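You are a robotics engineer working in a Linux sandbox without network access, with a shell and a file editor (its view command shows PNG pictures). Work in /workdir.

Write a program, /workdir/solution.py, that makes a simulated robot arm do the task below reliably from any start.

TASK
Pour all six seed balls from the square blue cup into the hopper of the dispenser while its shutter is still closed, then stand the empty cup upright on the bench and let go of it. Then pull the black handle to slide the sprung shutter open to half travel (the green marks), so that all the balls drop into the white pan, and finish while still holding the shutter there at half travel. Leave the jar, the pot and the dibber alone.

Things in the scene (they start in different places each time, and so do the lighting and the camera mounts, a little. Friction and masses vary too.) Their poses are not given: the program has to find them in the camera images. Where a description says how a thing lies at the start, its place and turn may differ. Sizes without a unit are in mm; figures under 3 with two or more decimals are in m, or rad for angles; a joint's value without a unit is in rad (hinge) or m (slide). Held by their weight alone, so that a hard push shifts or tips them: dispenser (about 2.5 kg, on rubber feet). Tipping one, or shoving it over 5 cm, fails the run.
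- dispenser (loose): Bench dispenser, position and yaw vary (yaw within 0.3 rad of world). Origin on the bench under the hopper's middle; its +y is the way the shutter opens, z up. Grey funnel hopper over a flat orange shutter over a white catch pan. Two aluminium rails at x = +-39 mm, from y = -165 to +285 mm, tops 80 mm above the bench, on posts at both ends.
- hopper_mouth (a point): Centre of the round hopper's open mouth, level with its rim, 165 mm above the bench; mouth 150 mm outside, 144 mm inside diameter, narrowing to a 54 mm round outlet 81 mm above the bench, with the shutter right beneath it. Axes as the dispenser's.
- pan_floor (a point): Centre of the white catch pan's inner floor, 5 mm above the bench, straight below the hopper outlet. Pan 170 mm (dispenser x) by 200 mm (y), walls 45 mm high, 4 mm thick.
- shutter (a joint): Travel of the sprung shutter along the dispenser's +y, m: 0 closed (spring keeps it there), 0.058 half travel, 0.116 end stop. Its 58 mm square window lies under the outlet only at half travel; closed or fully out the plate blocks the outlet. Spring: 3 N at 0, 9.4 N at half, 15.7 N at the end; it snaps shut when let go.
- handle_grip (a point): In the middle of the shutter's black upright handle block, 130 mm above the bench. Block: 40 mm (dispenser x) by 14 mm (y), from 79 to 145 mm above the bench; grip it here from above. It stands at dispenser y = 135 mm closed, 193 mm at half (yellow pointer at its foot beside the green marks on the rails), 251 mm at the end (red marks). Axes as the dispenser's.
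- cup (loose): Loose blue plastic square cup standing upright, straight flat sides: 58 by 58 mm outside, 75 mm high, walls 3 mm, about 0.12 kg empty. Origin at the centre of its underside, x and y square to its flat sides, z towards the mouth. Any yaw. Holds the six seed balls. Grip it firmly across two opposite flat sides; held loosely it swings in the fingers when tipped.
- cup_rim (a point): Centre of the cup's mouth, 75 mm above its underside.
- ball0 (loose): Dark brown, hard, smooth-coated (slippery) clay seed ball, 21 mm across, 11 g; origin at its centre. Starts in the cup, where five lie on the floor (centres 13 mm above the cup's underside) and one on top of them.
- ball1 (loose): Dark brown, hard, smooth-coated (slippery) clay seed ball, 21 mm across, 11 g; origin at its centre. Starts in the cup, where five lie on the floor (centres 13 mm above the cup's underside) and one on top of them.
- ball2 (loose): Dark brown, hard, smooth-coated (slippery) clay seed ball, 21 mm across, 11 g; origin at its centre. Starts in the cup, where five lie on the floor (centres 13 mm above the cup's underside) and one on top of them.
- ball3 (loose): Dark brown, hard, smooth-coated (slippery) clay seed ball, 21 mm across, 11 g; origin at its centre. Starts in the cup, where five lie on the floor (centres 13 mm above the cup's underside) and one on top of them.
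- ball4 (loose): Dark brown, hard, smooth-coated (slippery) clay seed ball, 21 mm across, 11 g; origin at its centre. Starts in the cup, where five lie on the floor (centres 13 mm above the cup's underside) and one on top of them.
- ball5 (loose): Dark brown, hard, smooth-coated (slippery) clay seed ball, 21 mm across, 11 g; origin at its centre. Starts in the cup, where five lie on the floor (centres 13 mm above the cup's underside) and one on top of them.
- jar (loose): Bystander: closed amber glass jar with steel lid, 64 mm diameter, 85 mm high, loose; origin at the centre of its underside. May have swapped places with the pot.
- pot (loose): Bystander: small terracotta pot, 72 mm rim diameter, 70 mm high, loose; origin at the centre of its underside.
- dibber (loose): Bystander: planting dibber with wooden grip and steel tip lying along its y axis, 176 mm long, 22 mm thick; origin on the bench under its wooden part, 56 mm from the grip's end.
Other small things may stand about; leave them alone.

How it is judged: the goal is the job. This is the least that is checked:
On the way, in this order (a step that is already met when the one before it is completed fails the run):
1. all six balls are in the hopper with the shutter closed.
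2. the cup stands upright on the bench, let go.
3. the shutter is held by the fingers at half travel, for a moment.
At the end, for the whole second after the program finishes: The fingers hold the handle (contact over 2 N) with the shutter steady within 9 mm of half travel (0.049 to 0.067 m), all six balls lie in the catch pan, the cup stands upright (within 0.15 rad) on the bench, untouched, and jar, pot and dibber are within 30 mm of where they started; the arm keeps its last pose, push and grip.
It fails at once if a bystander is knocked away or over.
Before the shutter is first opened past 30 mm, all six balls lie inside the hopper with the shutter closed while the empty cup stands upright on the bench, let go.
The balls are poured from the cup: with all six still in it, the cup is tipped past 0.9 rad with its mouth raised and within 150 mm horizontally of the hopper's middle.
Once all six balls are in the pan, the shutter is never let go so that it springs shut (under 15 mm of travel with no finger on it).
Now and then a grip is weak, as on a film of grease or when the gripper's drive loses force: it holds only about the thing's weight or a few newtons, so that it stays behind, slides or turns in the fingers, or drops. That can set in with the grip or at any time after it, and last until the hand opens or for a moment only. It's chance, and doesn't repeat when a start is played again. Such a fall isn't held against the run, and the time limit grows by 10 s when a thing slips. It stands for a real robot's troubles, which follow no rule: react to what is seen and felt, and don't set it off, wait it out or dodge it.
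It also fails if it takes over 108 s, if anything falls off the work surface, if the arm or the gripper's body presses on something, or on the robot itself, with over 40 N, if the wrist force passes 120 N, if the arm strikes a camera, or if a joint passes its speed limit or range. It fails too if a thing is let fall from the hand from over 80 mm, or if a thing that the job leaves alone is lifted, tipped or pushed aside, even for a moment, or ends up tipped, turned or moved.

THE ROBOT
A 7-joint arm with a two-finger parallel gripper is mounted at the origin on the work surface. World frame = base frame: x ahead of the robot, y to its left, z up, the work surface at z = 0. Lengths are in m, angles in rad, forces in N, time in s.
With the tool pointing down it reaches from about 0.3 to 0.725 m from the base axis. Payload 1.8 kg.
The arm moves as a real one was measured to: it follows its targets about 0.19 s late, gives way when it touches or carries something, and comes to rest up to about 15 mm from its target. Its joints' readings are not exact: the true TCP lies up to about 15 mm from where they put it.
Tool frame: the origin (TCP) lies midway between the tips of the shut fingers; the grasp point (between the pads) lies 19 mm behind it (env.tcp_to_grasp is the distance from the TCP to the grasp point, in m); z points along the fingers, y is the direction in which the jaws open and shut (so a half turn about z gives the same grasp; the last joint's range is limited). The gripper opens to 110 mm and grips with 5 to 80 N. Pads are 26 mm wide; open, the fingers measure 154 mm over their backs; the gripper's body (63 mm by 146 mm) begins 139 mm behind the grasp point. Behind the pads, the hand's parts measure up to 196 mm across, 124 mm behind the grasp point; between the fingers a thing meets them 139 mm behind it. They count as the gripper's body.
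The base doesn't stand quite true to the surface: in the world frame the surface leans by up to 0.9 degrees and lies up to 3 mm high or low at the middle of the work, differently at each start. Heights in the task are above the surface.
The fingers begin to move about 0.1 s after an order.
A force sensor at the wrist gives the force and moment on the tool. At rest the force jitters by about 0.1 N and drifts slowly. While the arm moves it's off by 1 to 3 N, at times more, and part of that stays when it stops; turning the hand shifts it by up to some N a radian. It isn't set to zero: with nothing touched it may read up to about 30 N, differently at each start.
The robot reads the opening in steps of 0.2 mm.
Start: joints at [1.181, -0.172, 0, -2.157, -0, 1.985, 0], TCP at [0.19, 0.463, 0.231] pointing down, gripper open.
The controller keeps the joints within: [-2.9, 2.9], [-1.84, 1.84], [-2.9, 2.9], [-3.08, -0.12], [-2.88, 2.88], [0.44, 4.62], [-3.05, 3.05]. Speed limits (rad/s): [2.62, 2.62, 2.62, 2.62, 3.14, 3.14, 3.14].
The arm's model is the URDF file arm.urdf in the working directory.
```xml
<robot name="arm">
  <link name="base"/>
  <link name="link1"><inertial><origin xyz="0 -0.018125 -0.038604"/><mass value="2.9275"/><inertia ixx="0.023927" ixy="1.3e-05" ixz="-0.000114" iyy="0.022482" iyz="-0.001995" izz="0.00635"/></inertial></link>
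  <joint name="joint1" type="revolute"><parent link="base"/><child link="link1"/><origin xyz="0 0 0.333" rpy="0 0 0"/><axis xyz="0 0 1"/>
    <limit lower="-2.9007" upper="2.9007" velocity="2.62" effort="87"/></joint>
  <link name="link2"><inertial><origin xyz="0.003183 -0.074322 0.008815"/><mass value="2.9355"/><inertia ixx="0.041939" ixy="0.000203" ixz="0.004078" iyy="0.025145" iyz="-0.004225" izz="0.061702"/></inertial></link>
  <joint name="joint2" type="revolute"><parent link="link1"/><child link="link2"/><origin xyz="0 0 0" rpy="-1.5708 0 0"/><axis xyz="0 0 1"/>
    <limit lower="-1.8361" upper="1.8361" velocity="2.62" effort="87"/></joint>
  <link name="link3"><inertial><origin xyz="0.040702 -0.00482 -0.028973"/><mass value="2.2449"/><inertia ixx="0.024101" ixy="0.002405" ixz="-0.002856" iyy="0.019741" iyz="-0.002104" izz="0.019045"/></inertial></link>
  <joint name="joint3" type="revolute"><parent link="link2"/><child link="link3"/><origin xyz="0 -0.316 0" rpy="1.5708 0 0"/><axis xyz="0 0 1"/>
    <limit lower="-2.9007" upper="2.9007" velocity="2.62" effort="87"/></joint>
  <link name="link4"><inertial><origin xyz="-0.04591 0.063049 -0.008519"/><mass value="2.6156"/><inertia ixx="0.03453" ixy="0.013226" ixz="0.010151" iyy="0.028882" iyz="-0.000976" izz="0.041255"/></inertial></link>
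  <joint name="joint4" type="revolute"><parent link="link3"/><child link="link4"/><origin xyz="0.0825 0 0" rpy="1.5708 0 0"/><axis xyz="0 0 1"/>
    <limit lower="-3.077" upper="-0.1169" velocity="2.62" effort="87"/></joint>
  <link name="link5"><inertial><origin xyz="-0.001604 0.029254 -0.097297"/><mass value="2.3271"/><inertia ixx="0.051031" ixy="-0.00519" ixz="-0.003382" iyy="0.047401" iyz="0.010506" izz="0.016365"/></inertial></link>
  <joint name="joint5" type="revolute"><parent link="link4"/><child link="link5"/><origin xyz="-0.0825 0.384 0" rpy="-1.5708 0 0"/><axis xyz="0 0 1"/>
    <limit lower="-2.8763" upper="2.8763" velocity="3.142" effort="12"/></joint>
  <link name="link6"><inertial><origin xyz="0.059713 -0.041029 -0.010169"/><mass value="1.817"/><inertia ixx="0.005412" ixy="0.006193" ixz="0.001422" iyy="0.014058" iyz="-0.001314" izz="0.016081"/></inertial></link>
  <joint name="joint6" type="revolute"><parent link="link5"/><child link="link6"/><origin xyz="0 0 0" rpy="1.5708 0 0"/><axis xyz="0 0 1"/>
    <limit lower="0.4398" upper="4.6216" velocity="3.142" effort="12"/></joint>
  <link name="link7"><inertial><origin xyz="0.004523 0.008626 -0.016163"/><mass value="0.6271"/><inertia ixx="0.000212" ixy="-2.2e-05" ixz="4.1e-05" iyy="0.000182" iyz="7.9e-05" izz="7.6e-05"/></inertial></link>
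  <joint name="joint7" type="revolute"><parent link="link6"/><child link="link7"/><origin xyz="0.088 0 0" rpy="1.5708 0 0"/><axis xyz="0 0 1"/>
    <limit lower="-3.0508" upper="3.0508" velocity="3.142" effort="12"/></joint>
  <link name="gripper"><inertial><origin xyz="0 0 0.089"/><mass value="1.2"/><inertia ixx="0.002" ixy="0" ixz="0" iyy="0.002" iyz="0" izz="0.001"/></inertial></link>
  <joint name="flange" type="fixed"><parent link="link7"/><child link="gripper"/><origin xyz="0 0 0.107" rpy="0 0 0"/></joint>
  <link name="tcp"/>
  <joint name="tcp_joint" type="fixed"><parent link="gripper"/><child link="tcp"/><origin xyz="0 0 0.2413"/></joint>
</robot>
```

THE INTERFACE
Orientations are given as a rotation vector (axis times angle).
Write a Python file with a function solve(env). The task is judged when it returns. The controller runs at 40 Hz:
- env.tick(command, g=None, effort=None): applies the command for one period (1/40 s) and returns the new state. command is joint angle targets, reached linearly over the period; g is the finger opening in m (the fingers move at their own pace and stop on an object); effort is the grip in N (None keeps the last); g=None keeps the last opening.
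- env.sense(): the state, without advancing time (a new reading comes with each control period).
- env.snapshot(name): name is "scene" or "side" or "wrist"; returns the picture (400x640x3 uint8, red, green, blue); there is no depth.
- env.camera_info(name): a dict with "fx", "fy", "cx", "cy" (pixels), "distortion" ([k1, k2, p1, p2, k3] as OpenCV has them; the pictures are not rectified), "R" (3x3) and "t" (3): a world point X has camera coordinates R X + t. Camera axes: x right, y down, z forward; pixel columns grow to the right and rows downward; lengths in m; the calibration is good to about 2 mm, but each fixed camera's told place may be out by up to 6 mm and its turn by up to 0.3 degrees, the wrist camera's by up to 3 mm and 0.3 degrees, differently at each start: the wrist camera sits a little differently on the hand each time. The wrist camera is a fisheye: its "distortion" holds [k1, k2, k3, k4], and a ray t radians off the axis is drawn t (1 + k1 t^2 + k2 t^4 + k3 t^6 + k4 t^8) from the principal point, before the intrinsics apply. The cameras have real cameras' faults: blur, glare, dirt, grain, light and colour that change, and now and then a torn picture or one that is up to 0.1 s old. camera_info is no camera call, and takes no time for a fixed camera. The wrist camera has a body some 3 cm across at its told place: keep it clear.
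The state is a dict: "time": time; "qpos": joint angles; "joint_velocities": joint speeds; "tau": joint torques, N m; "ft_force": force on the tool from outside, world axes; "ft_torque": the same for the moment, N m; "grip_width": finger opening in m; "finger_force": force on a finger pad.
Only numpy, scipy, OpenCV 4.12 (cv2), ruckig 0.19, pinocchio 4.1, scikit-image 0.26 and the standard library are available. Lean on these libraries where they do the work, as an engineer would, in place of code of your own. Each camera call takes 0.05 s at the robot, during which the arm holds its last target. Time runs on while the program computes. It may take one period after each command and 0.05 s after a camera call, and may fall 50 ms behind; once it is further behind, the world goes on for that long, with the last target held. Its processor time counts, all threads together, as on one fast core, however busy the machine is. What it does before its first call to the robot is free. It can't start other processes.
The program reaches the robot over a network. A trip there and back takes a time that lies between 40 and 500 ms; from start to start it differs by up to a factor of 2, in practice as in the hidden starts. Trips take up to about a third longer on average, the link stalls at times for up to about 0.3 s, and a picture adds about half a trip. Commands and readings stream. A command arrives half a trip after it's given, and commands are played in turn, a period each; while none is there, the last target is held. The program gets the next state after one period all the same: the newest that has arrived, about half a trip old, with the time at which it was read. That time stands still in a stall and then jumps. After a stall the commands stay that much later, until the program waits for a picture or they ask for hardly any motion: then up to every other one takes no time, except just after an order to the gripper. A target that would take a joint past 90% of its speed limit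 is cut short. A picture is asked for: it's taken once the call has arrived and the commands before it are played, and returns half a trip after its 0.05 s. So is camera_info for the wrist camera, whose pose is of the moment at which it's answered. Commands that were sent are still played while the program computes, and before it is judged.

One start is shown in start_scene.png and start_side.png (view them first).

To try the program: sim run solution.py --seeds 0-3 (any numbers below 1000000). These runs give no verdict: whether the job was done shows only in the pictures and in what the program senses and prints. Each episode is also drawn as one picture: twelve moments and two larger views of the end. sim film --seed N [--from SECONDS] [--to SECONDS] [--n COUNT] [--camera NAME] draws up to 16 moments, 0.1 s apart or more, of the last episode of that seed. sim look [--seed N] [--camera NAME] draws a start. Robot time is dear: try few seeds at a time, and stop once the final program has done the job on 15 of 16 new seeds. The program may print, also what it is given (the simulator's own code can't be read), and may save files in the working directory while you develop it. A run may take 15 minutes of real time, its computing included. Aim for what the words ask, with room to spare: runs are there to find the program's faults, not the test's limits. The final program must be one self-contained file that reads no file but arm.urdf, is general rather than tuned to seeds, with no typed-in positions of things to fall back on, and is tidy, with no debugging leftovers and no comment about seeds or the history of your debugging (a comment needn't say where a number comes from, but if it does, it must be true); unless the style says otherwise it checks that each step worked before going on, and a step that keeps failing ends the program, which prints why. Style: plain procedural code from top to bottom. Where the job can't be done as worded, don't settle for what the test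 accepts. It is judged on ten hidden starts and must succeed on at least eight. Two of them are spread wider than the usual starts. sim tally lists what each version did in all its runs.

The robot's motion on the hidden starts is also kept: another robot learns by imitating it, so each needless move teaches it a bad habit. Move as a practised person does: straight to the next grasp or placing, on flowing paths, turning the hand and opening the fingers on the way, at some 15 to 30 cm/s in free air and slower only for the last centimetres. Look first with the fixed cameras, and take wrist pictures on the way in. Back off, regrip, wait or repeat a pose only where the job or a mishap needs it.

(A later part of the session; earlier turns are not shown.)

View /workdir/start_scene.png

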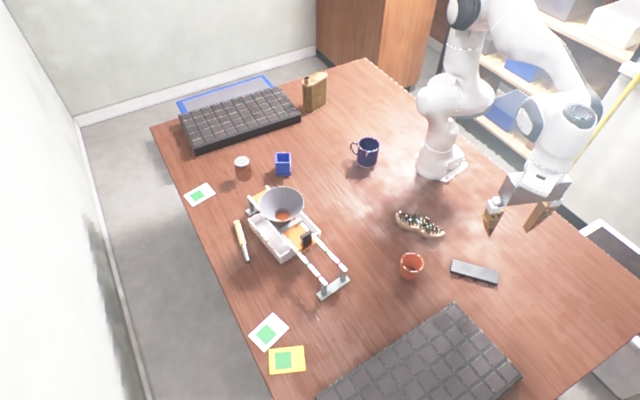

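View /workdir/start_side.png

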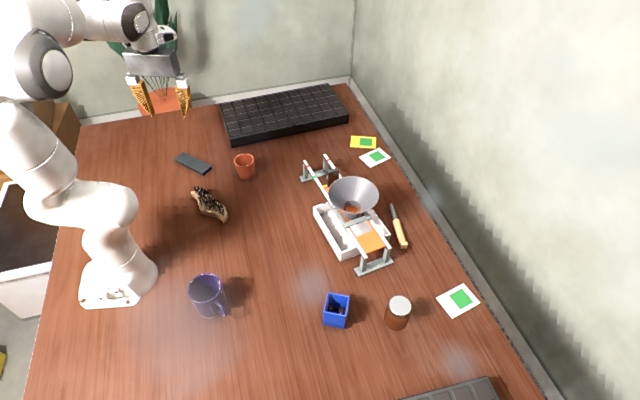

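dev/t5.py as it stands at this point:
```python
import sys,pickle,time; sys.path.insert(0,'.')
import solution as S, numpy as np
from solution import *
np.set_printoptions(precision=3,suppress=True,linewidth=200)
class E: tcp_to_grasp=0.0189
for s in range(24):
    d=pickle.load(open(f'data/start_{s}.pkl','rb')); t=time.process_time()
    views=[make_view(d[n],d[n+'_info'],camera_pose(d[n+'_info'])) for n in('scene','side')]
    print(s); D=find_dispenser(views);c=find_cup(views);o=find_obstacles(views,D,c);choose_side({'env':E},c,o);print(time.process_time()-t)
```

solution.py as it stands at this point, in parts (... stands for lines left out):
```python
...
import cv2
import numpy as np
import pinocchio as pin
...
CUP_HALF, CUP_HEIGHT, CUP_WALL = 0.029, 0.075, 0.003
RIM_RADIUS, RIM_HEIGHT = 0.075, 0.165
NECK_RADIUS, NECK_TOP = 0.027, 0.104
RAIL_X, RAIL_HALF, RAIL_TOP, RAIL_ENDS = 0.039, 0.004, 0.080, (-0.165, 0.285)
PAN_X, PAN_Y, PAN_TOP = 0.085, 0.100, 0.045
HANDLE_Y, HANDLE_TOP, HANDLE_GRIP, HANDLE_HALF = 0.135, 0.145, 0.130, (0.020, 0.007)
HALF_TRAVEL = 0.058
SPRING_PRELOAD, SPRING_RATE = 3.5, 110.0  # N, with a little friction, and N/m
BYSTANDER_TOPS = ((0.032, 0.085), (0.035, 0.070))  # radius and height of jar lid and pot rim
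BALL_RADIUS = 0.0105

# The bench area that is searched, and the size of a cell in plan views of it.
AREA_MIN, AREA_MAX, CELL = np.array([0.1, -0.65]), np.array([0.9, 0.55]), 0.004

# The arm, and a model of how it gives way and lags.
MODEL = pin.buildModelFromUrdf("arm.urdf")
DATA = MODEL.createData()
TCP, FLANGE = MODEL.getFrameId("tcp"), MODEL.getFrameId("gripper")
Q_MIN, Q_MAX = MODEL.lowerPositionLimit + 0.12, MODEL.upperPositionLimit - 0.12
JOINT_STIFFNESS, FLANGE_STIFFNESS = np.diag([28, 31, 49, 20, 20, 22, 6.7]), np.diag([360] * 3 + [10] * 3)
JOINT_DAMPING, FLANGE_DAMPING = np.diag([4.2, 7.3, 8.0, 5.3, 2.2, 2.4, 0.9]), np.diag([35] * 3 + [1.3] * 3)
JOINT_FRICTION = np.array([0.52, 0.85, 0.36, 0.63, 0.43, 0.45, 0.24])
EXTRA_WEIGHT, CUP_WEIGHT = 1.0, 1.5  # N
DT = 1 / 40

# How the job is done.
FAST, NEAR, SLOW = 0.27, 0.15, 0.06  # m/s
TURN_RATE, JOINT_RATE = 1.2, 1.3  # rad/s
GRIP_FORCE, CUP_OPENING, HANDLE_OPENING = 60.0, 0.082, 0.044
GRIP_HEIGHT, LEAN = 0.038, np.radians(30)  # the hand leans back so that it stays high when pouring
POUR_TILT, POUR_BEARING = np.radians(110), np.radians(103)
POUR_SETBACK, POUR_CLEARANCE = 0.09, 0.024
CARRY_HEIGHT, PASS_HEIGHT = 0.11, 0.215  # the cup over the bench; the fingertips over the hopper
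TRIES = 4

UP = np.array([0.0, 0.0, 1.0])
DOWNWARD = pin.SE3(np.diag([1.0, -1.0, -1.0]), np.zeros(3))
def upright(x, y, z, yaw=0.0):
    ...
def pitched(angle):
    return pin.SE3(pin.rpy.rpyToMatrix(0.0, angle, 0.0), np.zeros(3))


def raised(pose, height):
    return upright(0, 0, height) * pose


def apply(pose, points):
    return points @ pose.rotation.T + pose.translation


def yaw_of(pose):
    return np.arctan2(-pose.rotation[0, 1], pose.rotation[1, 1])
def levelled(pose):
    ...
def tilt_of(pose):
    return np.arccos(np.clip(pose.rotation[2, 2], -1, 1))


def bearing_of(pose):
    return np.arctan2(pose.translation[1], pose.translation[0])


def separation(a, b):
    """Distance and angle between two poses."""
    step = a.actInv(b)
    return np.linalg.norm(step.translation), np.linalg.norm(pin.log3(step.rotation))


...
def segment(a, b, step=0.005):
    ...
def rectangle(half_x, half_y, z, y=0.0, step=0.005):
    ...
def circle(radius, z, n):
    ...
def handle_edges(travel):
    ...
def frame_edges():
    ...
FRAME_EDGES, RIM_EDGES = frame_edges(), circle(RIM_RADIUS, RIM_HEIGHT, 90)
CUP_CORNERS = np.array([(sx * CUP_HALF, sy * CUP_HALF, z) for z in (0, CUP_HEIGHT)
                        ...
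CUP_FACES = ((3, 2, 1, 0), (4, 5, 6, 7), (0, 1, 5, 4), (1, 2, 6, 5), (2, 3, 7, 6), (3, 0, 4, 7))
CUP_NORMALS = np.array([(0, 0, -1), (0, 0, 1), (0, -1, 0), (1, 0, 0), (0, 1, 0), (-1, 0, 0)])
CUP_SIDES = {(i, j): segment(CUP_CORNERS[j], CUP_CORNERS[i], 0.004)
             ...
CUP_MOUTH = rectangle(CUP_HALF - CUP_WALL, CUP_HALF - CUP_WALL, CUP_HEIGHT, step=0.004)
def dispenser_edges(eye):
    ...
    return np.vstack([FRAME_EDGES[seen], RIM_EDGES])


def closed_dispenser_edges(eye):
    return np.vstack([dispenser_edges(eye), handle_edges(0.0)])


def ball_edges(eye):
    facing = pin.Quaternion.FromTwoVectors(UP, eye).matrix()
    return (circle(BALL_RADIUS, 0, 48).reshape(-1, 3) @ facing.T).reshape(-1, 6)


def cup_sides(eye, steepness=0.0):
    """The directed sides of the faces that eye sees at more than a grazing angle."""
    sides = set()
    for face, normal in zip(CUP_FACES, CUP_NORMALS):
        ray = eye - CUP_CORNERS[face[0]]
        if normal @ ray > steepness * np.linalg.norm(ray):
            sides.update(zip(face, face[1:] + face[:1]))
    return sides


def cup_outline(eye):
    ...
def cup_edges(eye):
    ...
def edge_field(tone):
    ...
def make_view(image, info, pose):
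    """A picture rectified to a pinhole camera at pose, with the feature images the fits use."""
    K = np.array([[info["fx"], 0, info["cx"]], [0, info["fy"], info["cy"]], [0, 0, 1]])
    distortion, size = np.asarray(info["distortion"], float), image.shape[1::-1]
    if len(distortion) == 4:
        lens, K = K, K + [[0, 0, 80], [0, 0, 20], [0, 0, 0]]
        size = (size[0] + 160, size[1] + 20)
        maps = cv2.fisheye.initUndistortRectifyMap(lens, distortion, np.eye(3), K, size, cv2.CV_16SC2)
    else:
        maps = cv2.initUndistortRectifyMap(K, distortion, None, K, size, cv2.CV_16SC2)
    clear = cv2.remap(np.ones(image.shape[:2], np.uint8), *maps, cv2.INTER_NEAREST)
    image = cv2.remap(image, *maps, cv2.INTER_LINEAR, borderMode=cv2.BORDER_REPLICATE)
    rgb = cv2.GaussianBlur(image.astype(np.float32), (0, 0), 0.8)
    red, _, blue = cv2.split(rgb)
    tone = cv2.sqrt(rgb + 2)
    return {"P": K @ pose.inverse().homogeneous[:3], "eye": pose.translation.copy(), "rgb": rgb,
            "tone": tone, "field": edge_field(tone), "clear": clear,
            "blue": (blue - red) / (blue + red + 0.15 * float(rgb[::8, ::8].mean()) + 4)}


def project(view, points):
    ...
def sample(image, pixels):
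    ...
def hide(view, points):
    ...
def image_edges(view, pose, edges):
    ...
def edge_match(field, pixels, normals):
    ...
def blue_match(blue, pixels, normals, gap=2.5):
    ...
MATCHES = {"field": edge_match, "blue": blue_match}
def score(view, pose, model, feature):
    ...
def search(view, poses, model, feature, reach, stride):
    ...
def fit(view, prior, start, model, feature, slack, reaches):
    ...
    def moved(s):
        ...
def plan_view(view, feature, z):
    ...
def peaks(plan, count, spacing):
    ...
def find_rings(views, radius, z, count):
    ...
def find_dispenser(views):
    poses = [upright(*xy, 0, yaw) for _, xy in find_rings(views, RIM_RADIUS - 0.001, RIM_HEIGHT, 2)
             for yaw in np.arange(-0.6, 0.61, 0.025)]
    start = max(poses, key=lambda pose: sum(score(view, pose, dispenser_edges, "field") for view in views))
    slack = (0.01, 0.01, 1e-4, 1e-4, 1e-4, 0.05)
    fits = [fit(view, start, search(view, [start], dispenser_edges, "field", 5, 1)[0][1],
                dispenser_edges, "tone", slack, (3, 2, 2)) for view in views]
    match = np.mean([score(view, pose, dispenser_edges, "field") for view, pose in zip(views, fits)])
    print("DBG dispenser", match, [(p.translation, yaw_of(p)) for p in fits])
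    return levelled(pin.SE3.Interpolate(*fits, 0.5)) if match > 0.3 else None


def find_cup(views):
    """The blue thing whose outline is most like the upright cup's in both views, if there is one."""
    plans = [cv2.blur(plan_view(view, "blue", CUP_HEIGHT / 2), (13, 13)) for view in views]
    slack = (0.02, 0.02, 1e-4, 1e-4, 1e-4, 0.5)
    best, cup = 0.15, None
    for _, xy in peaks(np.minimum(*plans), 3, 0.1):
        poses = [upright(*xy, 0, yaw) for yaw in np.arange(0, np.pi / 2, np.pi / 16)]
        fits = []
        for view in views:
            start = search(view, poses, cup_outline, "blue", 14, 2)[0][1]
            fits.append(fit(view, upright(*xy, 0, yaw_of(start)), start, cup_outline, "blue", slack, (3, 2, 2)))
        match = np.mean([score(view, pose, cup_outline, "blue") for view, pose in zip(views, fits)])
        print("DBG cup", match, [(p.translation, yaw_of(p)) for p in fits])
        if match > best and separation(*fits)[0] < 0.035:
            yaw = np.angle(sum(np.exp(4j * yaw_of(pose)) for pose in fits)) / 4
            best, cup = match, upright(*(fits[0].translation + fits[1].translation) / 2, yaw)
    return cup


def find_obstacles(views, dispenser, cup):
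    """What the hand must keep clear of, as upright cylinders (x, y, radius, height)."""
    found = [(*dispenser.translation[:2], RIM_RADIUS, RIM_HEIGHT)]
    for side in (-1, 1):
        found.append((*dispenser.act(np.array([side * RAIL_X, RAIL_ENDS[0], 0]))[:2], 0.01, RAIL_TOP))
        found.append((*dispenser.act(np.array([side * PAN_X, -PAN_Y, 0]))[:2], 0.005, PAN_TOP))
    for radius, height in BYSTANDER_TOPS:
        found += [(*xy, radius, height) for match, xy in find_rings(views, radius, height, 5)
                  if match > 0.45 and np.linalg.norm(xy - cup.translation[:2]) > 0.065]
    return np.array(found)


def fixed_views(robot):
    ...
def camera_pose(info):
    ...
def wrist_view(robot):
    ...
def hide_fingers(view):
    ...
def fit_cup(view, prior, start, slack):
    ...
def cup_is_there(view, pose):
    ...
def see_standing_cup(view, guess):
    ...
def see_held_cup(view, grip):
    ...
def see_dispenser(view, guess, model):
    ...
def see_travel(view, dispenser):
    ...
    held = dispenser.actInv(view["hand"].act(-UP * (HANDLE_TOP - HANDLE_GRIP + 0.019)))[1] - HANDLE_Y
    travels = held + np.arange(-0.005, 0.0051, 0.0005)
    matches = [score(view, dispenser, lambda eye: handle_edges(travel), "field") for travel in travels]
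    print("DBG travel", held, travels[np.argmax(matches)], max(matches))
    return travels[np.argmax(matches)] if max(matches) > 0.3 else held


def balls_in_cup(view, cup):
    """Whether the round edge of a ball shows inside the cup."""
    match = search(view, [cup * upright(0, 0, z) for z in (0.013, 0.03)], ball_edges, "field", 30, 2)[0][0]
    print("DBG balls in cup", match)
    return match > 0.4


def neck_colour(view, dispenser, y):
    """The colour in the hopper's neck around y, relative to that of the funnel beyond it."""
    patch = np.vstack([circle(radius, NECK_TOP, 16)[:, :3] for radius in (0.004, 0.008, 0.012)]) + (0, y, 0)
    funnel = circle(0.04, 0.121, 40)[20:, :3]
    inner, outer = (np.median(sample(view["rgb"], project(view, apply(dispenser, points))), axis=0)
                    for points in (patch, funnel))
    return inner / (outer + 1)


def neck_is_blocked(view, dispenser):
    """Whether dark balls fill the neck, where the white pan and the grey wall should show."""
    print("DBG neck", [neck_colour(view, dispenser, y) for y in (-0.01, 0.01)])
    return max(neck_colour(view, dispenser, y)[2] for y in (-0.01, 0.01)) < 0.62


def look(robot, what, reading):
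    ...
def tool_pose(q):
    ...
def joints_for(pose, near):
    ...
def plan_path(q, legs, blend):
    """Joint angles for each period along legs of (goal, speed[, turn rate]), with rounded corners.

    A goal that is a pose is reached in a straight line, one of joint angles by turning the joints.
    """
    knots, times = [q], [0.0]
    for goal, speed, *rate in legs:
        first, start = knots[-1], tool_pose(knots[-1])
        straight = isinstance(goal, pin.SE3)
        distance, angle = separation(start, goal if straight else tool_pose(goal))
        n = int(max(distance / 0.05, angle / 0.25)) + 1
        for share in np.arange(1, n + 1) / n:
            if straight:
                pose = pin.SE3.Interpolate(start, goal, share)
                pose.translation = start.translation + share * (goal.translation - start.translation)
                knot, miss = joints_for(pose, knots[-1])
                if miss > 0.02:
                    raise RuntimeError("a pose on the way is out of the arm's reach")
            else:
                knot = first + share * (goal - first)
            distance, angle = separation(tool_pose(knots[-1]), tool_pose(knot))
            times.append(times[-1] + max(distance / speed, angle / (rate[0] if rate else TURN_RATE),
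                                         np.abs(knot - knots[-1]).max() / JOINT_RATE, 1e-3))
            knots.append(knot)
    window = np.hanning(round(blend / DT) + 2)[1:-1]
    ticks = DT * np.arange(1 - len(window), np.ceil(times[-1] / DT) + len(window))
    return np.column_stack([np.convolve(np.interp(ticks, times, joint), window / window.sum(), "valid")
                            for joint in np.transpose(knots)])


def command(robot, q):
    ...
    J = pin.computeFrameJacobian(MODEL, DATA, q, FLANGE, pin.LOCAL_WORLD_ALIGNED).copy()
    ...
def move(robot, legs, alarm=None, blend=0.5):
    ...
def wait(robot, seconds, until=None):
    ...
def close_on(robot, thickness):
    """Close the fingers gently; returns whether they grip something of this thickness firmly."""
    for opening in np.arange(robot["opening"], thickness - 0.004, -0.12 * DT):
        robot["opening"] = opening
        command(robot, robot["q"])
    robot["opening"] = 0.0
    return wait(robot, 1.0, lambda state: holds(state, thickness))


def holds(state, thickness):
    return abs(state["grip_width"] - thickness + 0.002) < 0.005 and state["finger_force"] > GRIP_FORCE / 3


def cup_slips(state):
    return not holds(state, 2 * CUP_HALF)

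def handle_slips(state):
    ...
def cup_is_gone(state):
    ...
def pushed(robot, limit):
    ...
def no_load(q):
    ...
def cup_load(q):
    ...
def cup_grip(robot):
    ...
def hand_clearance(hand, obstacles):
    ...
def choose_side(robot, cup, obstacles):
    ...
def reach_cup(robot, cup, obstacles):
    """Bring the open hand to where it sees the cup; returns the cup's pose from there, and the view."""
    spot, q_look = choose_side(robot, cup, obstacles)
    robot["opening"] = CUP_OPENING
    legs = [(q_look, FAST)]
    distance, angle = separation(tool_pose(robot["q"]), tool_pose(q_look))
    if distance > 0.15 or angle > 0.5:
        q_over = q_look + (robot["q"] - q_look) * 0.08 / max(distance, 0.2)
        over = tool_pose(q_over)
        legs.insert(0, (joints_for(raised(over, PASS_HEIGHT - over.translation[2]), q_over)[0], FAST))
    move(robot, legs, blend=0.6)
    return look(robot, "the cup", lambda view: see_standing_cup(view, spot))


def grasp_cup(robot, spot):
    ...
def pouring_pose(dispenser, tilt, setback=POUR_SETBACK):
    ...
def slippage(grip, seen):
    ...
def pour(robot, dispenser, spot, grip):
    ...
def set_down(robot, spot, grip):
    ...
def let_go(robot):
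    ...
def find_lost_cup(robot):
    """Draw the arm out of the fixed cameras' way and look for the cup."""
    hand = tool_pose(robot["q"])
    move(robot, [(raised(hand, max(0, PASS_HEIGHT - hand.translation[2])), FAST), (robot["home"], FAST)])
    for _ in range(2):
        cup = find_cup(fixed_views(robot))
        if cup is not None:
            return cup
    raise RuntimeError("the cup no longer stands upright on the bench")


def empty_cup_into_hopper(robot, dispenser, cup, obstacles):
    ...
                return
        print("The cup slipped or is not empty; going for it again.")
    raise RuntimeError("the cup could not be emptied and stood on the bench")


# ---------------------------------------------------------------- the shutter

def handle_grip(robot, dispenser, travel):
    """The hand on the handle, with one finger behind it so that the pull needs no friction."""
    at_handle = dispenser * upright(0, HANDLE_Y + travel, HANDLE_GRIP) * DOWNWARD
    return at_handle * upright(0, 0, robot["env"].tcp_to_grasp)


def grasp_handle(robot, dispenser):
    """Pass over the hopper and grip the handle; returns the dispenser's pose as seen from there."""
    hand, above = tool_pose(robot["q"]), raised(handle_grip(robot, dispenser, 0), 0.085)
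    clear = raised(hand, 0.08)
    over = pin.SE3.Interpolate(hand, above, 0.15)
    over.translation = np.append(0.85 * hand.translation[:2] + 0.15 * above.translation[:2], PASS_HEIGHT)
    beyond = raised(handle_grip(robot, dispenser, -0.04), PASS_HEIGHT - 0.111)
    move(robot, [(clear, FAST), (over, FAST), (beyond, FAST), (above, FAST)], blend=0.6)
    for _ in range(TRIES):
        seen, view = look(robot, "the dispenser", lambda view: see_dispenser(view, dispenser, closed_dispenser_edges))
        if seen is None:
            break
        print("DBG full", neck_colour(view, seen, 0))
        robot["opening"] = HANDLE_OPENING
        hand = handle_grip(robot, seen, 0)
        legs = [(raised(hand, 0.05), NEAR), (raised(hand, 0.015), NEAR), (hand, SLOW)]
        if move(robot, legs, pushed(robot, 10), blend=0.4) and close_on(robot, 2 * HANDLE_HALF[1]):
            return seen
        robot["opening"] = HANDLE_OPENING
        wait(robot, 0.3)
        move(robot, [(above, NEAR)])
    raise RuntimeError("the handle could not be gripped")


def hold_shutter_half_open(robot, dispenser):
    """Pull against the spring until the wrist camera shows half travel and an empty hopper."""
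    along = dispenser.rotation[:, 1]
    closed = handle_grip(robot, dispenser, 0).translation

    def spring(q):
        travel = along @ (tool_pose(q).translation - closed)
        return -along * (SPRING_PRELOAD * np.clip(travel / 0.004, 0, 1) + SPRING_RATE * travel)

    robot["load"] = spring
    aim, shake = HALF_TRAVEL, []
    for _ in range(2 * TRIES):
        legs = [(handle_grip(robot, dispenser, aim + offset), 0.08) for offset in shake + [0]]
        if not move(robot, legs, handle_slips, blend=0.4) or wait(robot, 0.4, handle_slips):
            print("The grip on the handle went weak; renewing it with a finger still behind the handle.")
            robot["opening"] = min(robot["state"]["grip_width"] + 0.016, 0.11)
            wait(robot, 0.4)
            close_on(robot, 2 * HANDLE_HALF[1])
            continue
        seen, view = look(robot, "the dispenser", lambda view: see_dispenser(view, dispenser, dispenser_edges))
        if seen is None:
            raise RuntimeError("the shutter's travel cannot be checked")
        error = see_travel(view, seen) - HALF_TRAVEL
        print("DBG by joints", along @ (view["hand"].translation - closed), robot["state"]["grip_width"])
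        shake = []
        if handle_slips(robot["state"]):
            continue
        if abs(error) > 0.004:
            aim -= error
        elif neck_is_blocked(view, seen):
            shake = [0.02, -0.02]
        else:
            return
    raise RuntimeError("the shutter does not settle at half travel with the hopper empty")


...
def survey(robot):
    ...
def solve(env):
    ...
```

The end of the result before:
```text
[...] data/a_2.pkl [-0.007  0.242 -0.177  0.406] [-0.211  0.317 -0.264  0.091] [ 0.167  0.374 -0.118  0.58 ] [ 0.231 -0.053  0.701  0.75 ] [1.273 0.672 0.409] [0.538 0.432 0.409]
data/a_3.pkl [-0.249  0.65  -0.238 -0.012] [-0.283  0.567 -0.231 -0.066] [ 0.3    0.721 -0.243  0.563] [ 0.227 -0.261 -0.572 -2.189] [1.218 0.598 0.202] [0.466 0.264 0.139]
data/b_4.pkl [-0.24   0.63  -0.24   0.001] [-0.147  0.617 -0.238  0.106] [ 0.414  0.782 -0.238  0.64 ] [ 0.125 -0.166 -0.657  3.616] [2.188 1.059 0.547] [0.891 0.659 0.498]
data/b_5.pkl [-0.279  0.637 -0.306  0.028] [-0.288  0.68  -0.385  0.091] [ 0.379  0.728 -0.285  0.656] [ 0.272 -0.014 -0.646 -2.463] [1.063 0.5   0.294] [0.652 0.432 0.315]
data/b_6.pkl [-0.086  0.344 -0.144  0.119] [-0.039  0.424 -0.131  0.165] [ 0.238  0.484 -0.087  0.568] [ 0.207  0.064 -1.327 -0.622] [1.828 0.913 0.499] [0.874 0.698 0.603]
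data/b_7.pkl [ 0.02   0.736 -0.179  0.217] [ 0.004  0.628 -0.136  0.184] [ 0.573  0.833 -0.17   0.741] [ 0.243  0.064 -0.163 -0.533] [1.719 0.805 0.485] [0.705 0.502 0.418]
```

```bash
cd /workdir; cat > dev/t9.py <<'E'
import sys,pickle,numpy as np
np.set_printoptions(precision=2,suppress=True,linewidth=200)
d=pickle.load(open(sys.argv[1],'rb'))
for c,g,e,s in d['log']:
    if float(sys.argv[2])<s['time']<float(sys.argv[3]): print('%.3f'%s['time'],g,'%.2f %.1f'%(s['grip_width']*1000,s['finger_force']),s['ft_force']-d['first']['ft_force'],s['ft_torque']-d['first']['ft_torque'])
E
python dev/t9.py data/b_6.pkl 15.35 15.85; sim film --seed 6 --from 13.6 --to 15.8 --n 12 --camera side
```

```text
15.367 0.0 55.93 60.0 [-0.26 -0.95 -1.95] [1.99 0.99 0.25]
15.383 0.0 55.93 60.0 [-0.34 -0.78 -2.16] [2.01 1.   0.26]
15.408 0.0 55.93 60.0 [-0.28 -0.92 -1.99] [2.   1.01 0.25]
15.442 0.0 55.93 60.0 [-0.44 -0.82 -2.11] [1.99 1.   0.25]
15.467 0.0 55.93 60.0 [-0.34 -1.01 -2.06] [2.   1.   0.26]
15.492 0.0 55.93 60.0 [-0.3  -1.04 -2.2 ] [2.   1.   0.25]
15.517 0.0 55.93 60.0 [-0.85 -1.37 -2.29] [1.98 1.02 0.14]
15.533 0.0 55.59 60.2 [-0.66 -1.07 -2.51] [1.95 1.   0.21]
15.542 0.0 55.93 44.7 [-0.76 -0.84 -2.73] [1.99 1.   0.24]
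15.567 0.0 57.12 18.9 [-1.12 -0.21 -3.21] [2.04 1.02 0.25]
15.617 0.0 57.46 11.0 [-0.7  -0.17 -3.34] [1.95 0.98 0.28]
15.642 0.0 55.59 60.0 [-0.43  0.36 -3.5 ] [2.07 1.01 0.38]
15.667 0.0 55.59 60.0 [-0.56  0.26 -3.93] [2.13 1.06 0.31]
15.692 0.0 55.59 60.0 [-0.57  0.06 -3.84] [2.15 1.07 0.28]
15.708 0.0 55.59 60.0 [-0.9   0.03 -3.86] [2.14 1.07 0.26]
15.733 0.0 55.59 60.0 [-0.67  0.23 -3.6 ] [2.14 1.06 0.27]
15.750 0.0 55.59 60.0 [-0.47 -0.67 -3.77] [2.14 1.05 0.26]
15.775 0.0 55.59 60.0 [-0.37 -1.03 -3.34] [2.12 1.05 0.27]
15.817 0.0 55.59 60.0 [-0.33 -0.43 -3.41] [2.08 1.01 0.26]
15.817 0.0 55.59 60.0 [-0.33 -0.43 -3.41] [2.08 1.01 0.26]
15.842 0.0 55.59 60.0 [-0.62 -0.95 -3.51] [2.05 0.99 0.26]
picture: /workdir/pics/part_0_6.png
```

View /workdir/pics/part_0_6.png

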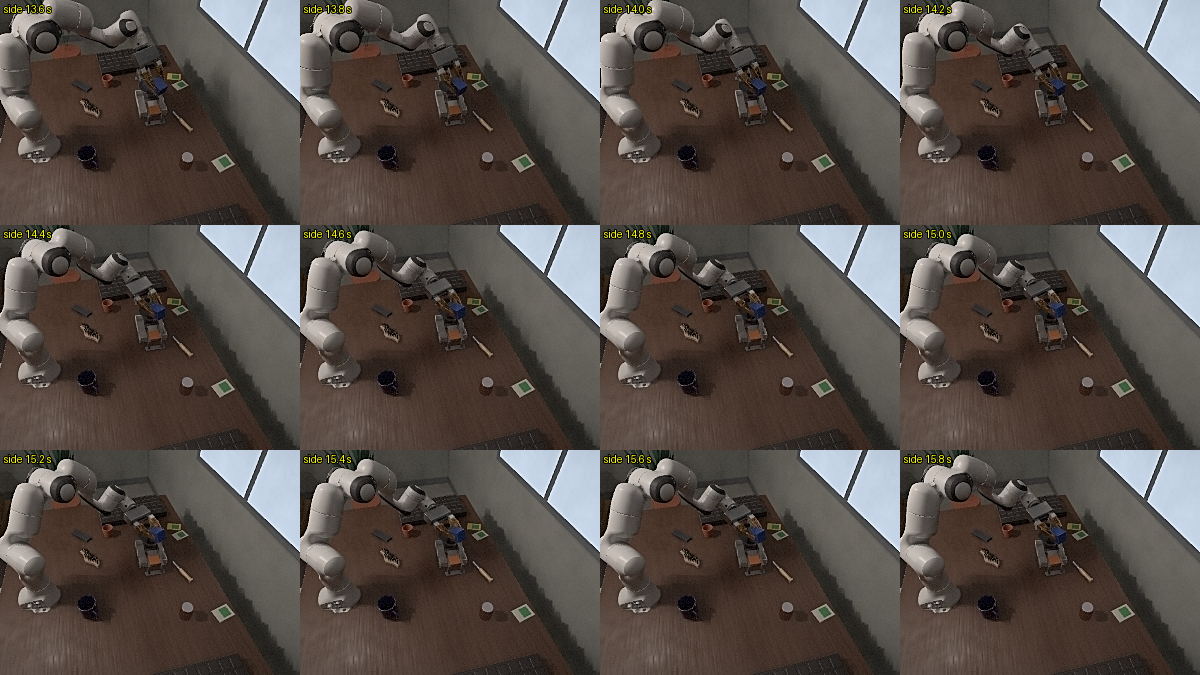

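```bash
cd /workdir; python - <<'E'
s=open('solution.py').read()
def sub(a,b,new):
    global s
    i=s.index(a); j=s.index(b,i+1); s=s[:i]+new+s[j:]
def rep(a,b):
    global s
    assert a in s,a
    s=s.replace(a,b)
sub('def ball_edges','def cup_sides','')
rep("BALL_RADIUS = 0.0105\n","")
sub('def balls_in_cup','def neck_colour','''def balls_in_cup(view, cup):
    """Whether a patch of the cup's inside is less like its blue walls than like the brown bench."""
    corners = project(view, apply(cup, CUP_CORNERS[4:] * (0.85, 0.85, 1)))
    mouth = cv2.fillConvexPoly(np.zeros_like(view["clear"]), np.round(corners).astype(np.int32), 1)
    size = round(0.2 * np.linalg.norm(corners[0] - corners[1]))
    patches = cv2.blur(view["blue"], (size, size))[cv2.erode(mouth, np.ones((size, size))) > 0]
    _, pixels, normals = image_edges(view, cup, cup_outline(cup.actInv(view["eye"])))
    bench = np.median(sample(view["blue"], pixels + 10 * normals))
    print("DBG balls in cup", (patches.min() - bench) / (np.percentile(patches, 90) - bench))
    return patches.min() - bench < 0.42 * (np.percentile(patches, 90) - bench)


''')
rep('''def neck_is_blocked''','''def shutter_is_bare(view, dispenser):
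    """Whether the orange shutter shows in the neck, with no balls on it."""
    red, _, blue = neck_colour(view, dispenser, 0)
    print("DBG full", red, blue)
    return red > 1.1 and red - blue > 0.7


def neck_is_blocked''')
sub('def find_cup','def find_obstacles','''def find_cup(views):
    """The blue thing whose outline is most like the upright cup's, in the views that cover it."""
    covers = [cv2.erode(plan_view(view, "clear", CUP_HEIGHT / 2), np.ones((17, 17))) > 0 for view in views]
    plans = [np.where(cover, cv2.blur(plan_view(view, "blue", CUP_HEIGHT / 2), (13, 13)), np.inf)
             for view, cover in zip(views, covers)]
    slack = (0.02, 0.02, 1e-4, 1e-4, 1e-4, 0.5)
    best, cup = 0.18, None
    for _, xy in peaks(np.nan_to_num(np.minimum(*plans), posinf=-1), 3, 0.1):
        column, row = np.round((xy - AREA_MIN) / CELL).astype(int)
        poses = [upright(*xy, 0, yaw) for yaw in np.arange(0, np.pi / 2, np.pi / 16)]
        fits, matches = [], []
        for view in [view for view, cover in zip(views, covers) if cover[row, column]]:
            start = search(view, poses, cup_outline, "blue", 14, 2)[0][1]
            fits.append(fit(view, upright(*xy, 0, yaw_of(start)), start, cup_outline, "blue", slack, (3, 2, 2)))
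            matches.append(score(view, fits[-1], cup_outline, "blue"))
        match = np.mean(matches) - 3 * separation(fits[0], fits[-1])[0]
        print("DBG cup", match, [(p.translation, yaw_of(p)) for p in fits])
        if match > best:
            yaw = np.angle(sum(np.exp(4j * yaw_of(pose)) for pose in fits)) / 4
            best, cup = match, upright(*np.mean([pose.translation for pose in fits], axis=0), yaw)
    return cup


''')
rep('''    clear = cv2.remap(np.ones(image.shape[:2], np.uint8), *maps, cv2.INTER_NEAREST)''','''    inside = np.pad(np.ones(np.subtract(image.shape[:2], 6), np.uint8), 3)
    clear = cv2.remap(inside, *maps, cv2.INTER_NEAREST)''')
rep("GRIP_FORCE, CUP_OPENING, HANDLE_OPENING = 60.0, 0.082, 0.044","GRIP_FORCE, WEAK_FORCE = 70.0, 6.0  # N\nCUP_OPENING, HANDLE_OPENING = 0.082, 0.044")
rep('''def holds(state, thickness):
    return abs(state["grip_width"] - thickness + 0.002) < 0.005 and state["finger_force"] > GRIP_FORCE / 3''','''def holds(state, thickness, force=WEAK_FORCE):
    return abs(state["grip_width"] - thickness) < 0.007 and state["finger_force"] > force''')
rep("lambda state: holds(state, thickness))","lambda state: holds(state, thickness, GRIP_FORCE / 2))")
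sub('    legs = [(q_look, FAST)]','    move(robot, legs, blend=0.6)','''    hand, legs = tool_pose(robot["q"]), []
    distance, angle = separation(hand, tool_pose(q_look))
    if distance > 0.15 or angle > 0.3:
        q_over = q_look + (robot["q"] - q_look) * 0.08 / max(distance, 0.2)
        q_over = joints_for(at_least(tool_pose(q_over), PASS_HEIGHT), q_over)[0]
        legs = [(at_least(hand, CARRY_HEIGHT), FAST), (q_over, FAST)]
    legs.append((q_look, FAST))
''')
rep('''def apply(''','''def at_least(pose, height):
    return raised(pose, max(0, height - pose.translation[2]))


def apply(''')
rep('''    hand = tool_pose(robot["q"])
    move(robot, [(raised(hand, max(0, PASS_HEIGHT - hand.translation[2])), FAST), (robot["home"], FAST)])''','''    move(robot, [(at_least(tool_pose(robot["q"]), PASS_HEIGHT), FAST), (robot["home"], FAST)])''')
sub('def handle_grip','def hold_shutter','''def handle_grip(robot, dispenser, travel):
    """The hand on the handle, with one finger behind it so that the pull needs no friction.

    Far from the base the hand leans back, which spares the arm from stretching.
    """
    reach = np.linalg.norm(dispenser.act(np.array([0, HANDLE_Y + HALF_TRAVEL, 0]))[:2])
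    lean = pitched(-np.clip(3 * (reach - 0.7), 0, 0.35))
    at_handle = dispenser * upright(0, HANDLE_Y + travel, HANDLE_GRIP) * lean * DOWNWARD
    return at_handle * upright(0, 0, robot["env"].tcp_to_grasp)


def grasp_handle(robot, dispenser):
    """Pass over the hopper and grip the handle; returns the dispenser's pose as seen from there."""
    hand, above = tool_pose(robot["q"]), raised(handle_grip(robot, dispenser, 0), 0.085)
    legs = [at_least(hand, CARRY_HEIGHT - 0.01), at_least(between(hand, above, 0.15), PASS_HEIGHT),
            at_least(between(hand, above, 0.9), PASS_HEIGHT), above]
    move(robot, [(pose, FAST) for pose in legs], blend=0.6)
    for _ in range(TRIES):
        seen, view = look(robot, "the dispenser", lambda view: see_dispenser(view, dispenser, closed_dispenser_edges))
        if seen is None:
            break
        if shutter_is_bare(view, seen):
            raise RuntimeError("the balls are not in the hopper")
        robot["opening"] = HANDLE_OPENING
        hand = handle_grip(robot, seen, 0)
        legs = [(raised(hand, 0.05), NEAR), (raised(hand, 0.015), NEAR), (hand, SLOW)]
        if move(robot, legs, pushed(robot, 10), blend=0.4) and close_on(robot, 2 * HANDLE_HALF[1]):
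            return seen
        robot["opening"] = HANDLE_OPENING
        wait(robot, 0.3)
        move(robot, [(above, NEAR)])
    raise RuntimeError("the handle could not be gripped")


''')
rep('''def separation(''','''def between(a, b, share):
    """The pose this share of the way along the straight line from a to b."""
    return pin.SE3(pin.SE3.Interpolate(a, b, share).rotation, (1 - share) * a.translation + share * b.translation)


def separation(''')
rep('''                pose = pin.SE3.Interpolate(start, goal, share)
                pose.translation = start.translation + share * (goal.translation - start.translation)
                knot, miss = joints_for(pose, knots[-1])''','''                knot, miss = joints_for(between(start, goal, share), knots[-1])''')
rep("pin.SE3.Interpolate(*fits, 0.5)","between(*fits, 0.5)")
rep("aim, shake = HALF_TRAVEL, []","aim, shake = HALF_TRAVEL + FINGER_GIVE, []")
rep("TRIES = 4","FINGER_GIVE = 0.002  # how far the handle stays behind the hand under the spring's pull\nTRIES = 4")
rep("wait(robot, 0.4, handle_slips)","wait(robot, 0.6, handle_slips)")
open('solution.py','w').write(s)
E
OMP_NUM_THREADS=1 python dev/t5.py | grep "DBG cup" | awk '{printf "%.2f ", $3; if (NR%3==0) printf "| "}'; echo
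cat > dev/plan_test.py <<'E'
import sys,io,contextlib; sys.path.insert(0,'.')
import solution as S, numpy as np, pinocchio as pin
from solution import *
np.set_printoptions(precision=3,suppress=True,linewidth=200)
rng=np.random.default_rng(int(sys.argv[1]))
Q0=np.array([1.181,-0.172,0,-2.157,0,1.985,0])
mount=pin.SE3(np.eye(3),np.array([0.0685,0.021,-0.222]))
class Env:
    tcp_to_grasp=0.0189
    def __init__(s): s.C=[];s.N=[];s.G=[];s.st=None
    def tick(s,c,g=None,effort=None):
        q=R['q'];s.C.append(c);s.N.append(q);z=tool_pose(q).translation[2]
        w=max(g,0.056 if not s.handle else 0.012);s.G.append(w)
        return dict(qpos=q,joint_velocities=0*q,grip_width=w,finger_force=70*(g==0),ft_force=np.array([0,0,3.0*(z<0.021)]))
S.balls_in_cup=lambda v,c:False;S.shutter_is_bare=lambda *a:False;S.neck_is_blocked=lambda *a:False;S.hide=lambda *a:None
S.wrist_view=lambda r:dict(hand=tool_pose(r['q']));S.see_standing_cup=lambda v,g:g;S.see_held_cup=lambda v,g:g;S.see_dispenser=lambda v,g,m:g;S.see_travel=lambda *a:0.058
def handpts(w): return np.array([(x*(0.013 if b<0.14 else 0.032),y*(w/2+0.3*min(b,0.143)),-b) for b in np.arange(0,0.23,0.02) for x in(-1,0,1) for y in(-1,-.5,0,.5,1)]+[(0.0685+x*.017,0.021+y*.017,-0.222+z*.017) for x in(-1,1) for y in(-1,1) for z in(-1,1)])
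cuppts=np.vstack([e[:,:3] for e in CUP_SIDES.values()])[::3]
def gap(P,D):
    L=apply(D.inverse(),P);r=np.hypot(L[:,0],L[:,1])
    cone=np.maximum((r-(0.03+(L[:,2]-0.104)*0.74))*0.8,L[:,2]-0.165);cone=np.maximum(cone,np.minimum(r-0.075,1))if 0 else np.maximum(cone,r-0.075)
    rail=np.max([np.abs(L[:,0])-0.045,L[:,1]-0.285,-0.165-L[:,1],L[:,2]-0.09],axis=0)
    pan=np.max([np.abs(L[:,0])-0.085,np.abs(L[:,1])-0.1,L[:,2]-0.045],axis=0)
    han=np.max([np.abs(L[:,0])-0.02,np.abs(L[:,1]-0.135)-0.007,L[:,2]-0.145],axis=0)
    return np.array([cone.min(),rail.min(),pan.min(),han.min()])
res=[]
while len(res)<int(sys.argv[2]):
    D=upright(rng.uniform(0.37,0.70),rng.uniform(-0.09,0.22),0,rng.uniform(-.42,.42));c=upright(rng.uniform(0.32,0.66),rng.uniform(-0.49,-0.15),0,rng.uniform(0,1.57))
    if gap(apply(c,cuppts),D).min()<0.06 or np.linalg.norm(c.translation)>0.76: continue
    o=[(*D.translation[:2],.075,.165)]+[(*D.act(np.array([s*.039,-.165,0]))[:2],.01,.08) for s in(-1,1)]
    j=np.array([rng.uniform(.63,.78),rng.uniform(-.39,-.23)])
    if np.linalg.norm(j-c.translation[:2])<0.11: continue
    o=np.array(o+[(*j,.036,.085)])
    e=Env();e.handle=False
    R=dict(env=e,state=dict(qpos=Q0,ft_force=np.zeros(3)),q=Q0,home=Q0,speed=np.zeros(7),drag=np.zeros(7),load=no_load,opening=None)
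    msg=''
    with contextlib.redirect_stdout(io.StringIO()):
        try:
            empty_cup_into_hopper(R,D,c,o);n1=len(e.N);e.handle=True;grasp_handle(R,D);n2=len(e.N);hold_shutter_half_open(R,D)
        except RuntimeError as x: msg=str(x)
    if msg: print('FAIL',D.translation,yaw_of(D),c.translation,yaw_of(c),len(e.N)/40,msg);res.append(None);continue
    C=np.array(e.C);N=np.array(e.N);G=cup_grip(R)
    gh=np.full(4,9.);gc=np.full(4,9.);gj=9
    for i in range(0,n2-45,3):
        T=tool_pose(N[i]);P=apply(T,handpts(e.G[i]));gh=np.minimum(gh,gap(P,D))
        if i<n1 and e.G[i]==0.056:
            Pc=apply(T*G.inverse(),cuppts);gc=np.minimum(gc,gap(Pc,D));P=np.vstack([P,Pc])
        gj=min(gj,np.maximum(np.linalg.norm(P[:,:2]-j,axis=1)-.036,P[:,2]-.085).min())
    r=np.r_[len(N)/40,(np.abs(np.diff(C,axis=0))*40/MODEL.velocityLimit).max(),min((N-MODEL.lowerPositionLimit).min(),(MODEL.upperPositionLimit-N).min()),np.abs(N[:,2]).max(),gh,gc,gj]
    if r[1]>0.85 or r[2]<0.13 or gh.min()<0.012 or gc.min()<0.012 or gj<0.012: print('WARN',D.translation,'%.2f'%yaw_of(D),c.translation,'%.2f'%yaw_of(c),r)
    res.append(r)
A=np.array([r for r in res if r is not None]);print(A.min(0));print(np.median(A,0));print(A.max(0))
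E
OMP_NUM_THREADS=1 python dev/plan_test.py 0 250
```

```text
0.49 -0.00 0.08 | 0.38 0.04 0.03 | 0.43 0.06 0.04 | 0.45 0.17 0.04 | 0.44 0.03 0.03 | 0.50 0.01 0.42 | 0.38 -0.01 0.05 | 0.45 0.06 0.08 | 0.44 0.07 0.06 | 0.46 0.06 0.06 | 0.42 0.01 0.09 | 0.41 0.01 -0.01 | 0.40 0.07 0.03 | 0.50 0.14 0.04 | 0.53 0.18 0.07 | 0.46 0.11 0.07 | 0.42 0.01 0.03 | 0.37 0.03 0.07 | 0.43 0.04 -0.06 | 0.45 0.11 0.04 | 0.50 0.08 -0.02 | 0.42 0.02 0.02 | 0.49 0.14 -0.01 | 0.52 0.14 0.07 | 
FAIL [0.694 0.207 0.   ] -0.29503822972470173 [ 0.651 -0.187  0.   ] 1.2911269092426205 5.625 a pose on the way is out of the arm's reach
FAIL [ 0.681 -0.051  0.   ] 0.3064137681366503 [ 0.34  -0.361  0.   ] 0.6747452760503654 9.15 a pose on the way is out of the arm's reach
FAIL [0.675 0.142 0.   ] 0.3029891840200493 [ 0.404 -0.442  0.   ] 1.0519971034244495 10.0 a pose on the way is out of the arm's reach
FAIL [0.694 0.087 0.   ] -0.4146165385619794 [ 0.583 -0.157  0.   ] 0.9260959444638924 5.275 a pose on the way is out of the arm's reach
FAIL [0.693 0.212 0.   ] 0.00308866252848633 [ 0.576 -0.179  0.   ] 0.7475509029909423 5.325 a pose on the way is out of the arm's reach
FAIL [ 0.682 -0.04   0.   ] 0.29572395926873113 [ 0.6   -0.357  0.   ] 0.7328501261554937 8.4 a pose on the way is out of the arm's reach
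FAIL [0.694 0.088 0.   ] 0.40600115350487387 [ 0.605 -0.225  0.   ] 1.3949291224510554 8.0 a pose on the way is out of the arm's reach
FAIL [0.7   0.151 0.   ] 0.2777304106682776 [ 0.408 -0.438  0.   ] 0.3129071372979901 6.35 a pose on the way is out of the arm's reach
FAIL [0.671 0.202 0.   ] 0.25388677130716936 [ 0.362 -0.448  0.   ] 0.9674995479663704 6.55 a pose on the way is out of the arm's reach
FAIL [0.697 0.195 0.   ] -0.17653343415452857 [ 0.597 -0.46   0.   ] 1.432697074702238 6.575 a pose on the way is out of the arm's reach
FAIL [0.662 0.184 0.   ] 0.041637460224766776 [ 0.56  -0.337  0.   ] 1.2582660820622626 9.125 a pose on the way is out of the arm's reach
FAIL [0.689 0.11  0.   ] 0.343591782880073 [ 0.421 -0.344  0.   ] 0.8907745513467437 5.975 a pose on the way is out of the arm's reach
FAIL [0.692 0.153 0.   ] -0.01603812326699339 [ 0.387 -0.398  0.   ] 0.06660571441240515 6.1 a pose on the way is out of the arm's reach
FAIL [0.679 0.033 0.   ] -0.10472630539106308 [ 0.495 -0.41   0.   ] 0.2731390400195123 9.15 a pose on the way is out of the arm's reach
FAIL [0.668 0.187 0.   ] 0.31311721602538595 [ 0.415 -0.352  0.   ] 0.797711812995415 9.375 a pose on the way is out of the arm's reach
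FAIL [0.699 0.134 0.   ] -0.1347723639454615 [ 0.632 -0.248  0.   ] 0.5230055340170883 5.7 a pose on the way is out of the arm's reach
FAIL [0.699 0.041 0.   ] 0.14992749328540342 [ 0.417 -0.442  0.   ] 0.30384924988559325 6.35 a pose on the way is out of the arm's reach
FAIL [0.675 0.121 0.   ] 0.08808234521246922 [ 0.473 -0.34   0.   ] 0.5086589845544481 5.9 a pose on the way is out of the arm's reach
FAIL [0.666 0.148 0.   ] 0.324182441428824 [ 0.423 -0.472  0.   ] 1.4260532823077938 10.25 a pose on the way is out of the arm's reach
FAIL [ 0.693 -0.071  0.   ] 0.3510411285939313 [ 0.415 -0.464  0.   ] 0.9806939173275228 9.5 a pose on the way is out of the arm's reach
FAIL [0.665 0.16  0.   ] -0.30614090798548477 [ 0.631 -0.351  0.   ] 1.4359017689332716 9.3 a pose on the way is out of the arm's reach
FAIL [0.68  0.176 0.   ] 0.31309014330767954 [ 0.55  -0.484  0.   ] 0.6822111575152154 6.775 a pose on the way is out of the arm's reach
FAIL [0.678 0.109 0.   ] 0.32615089730859637 [ 0.446 -0.151  0.   ] 1.3118888587268527 5.075 a pose on the way is out of the arm's reach
FAIL [0.667 0.168 0.   ] -0.13166073725304192 [ 0.483 -0.464  0.   ] 0.46945381404024944 10.025 a pose on the way is out of the arm's reach
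[20.125  0.42   0.145  0.017  0.028  0.033  0.044  0.031  0.021  0.034  0.062  0.103  0.024]
[22.337  0.507  0.555  0.062  0.031  0.081  0.129  0.032  0.021  0.063  0.109  0.116  0.119]
[25.675  0.78   0.902  0.139  0.031  0.087  0.132  0.04   0.021  0.08   0.124  0.128  0.263]
```

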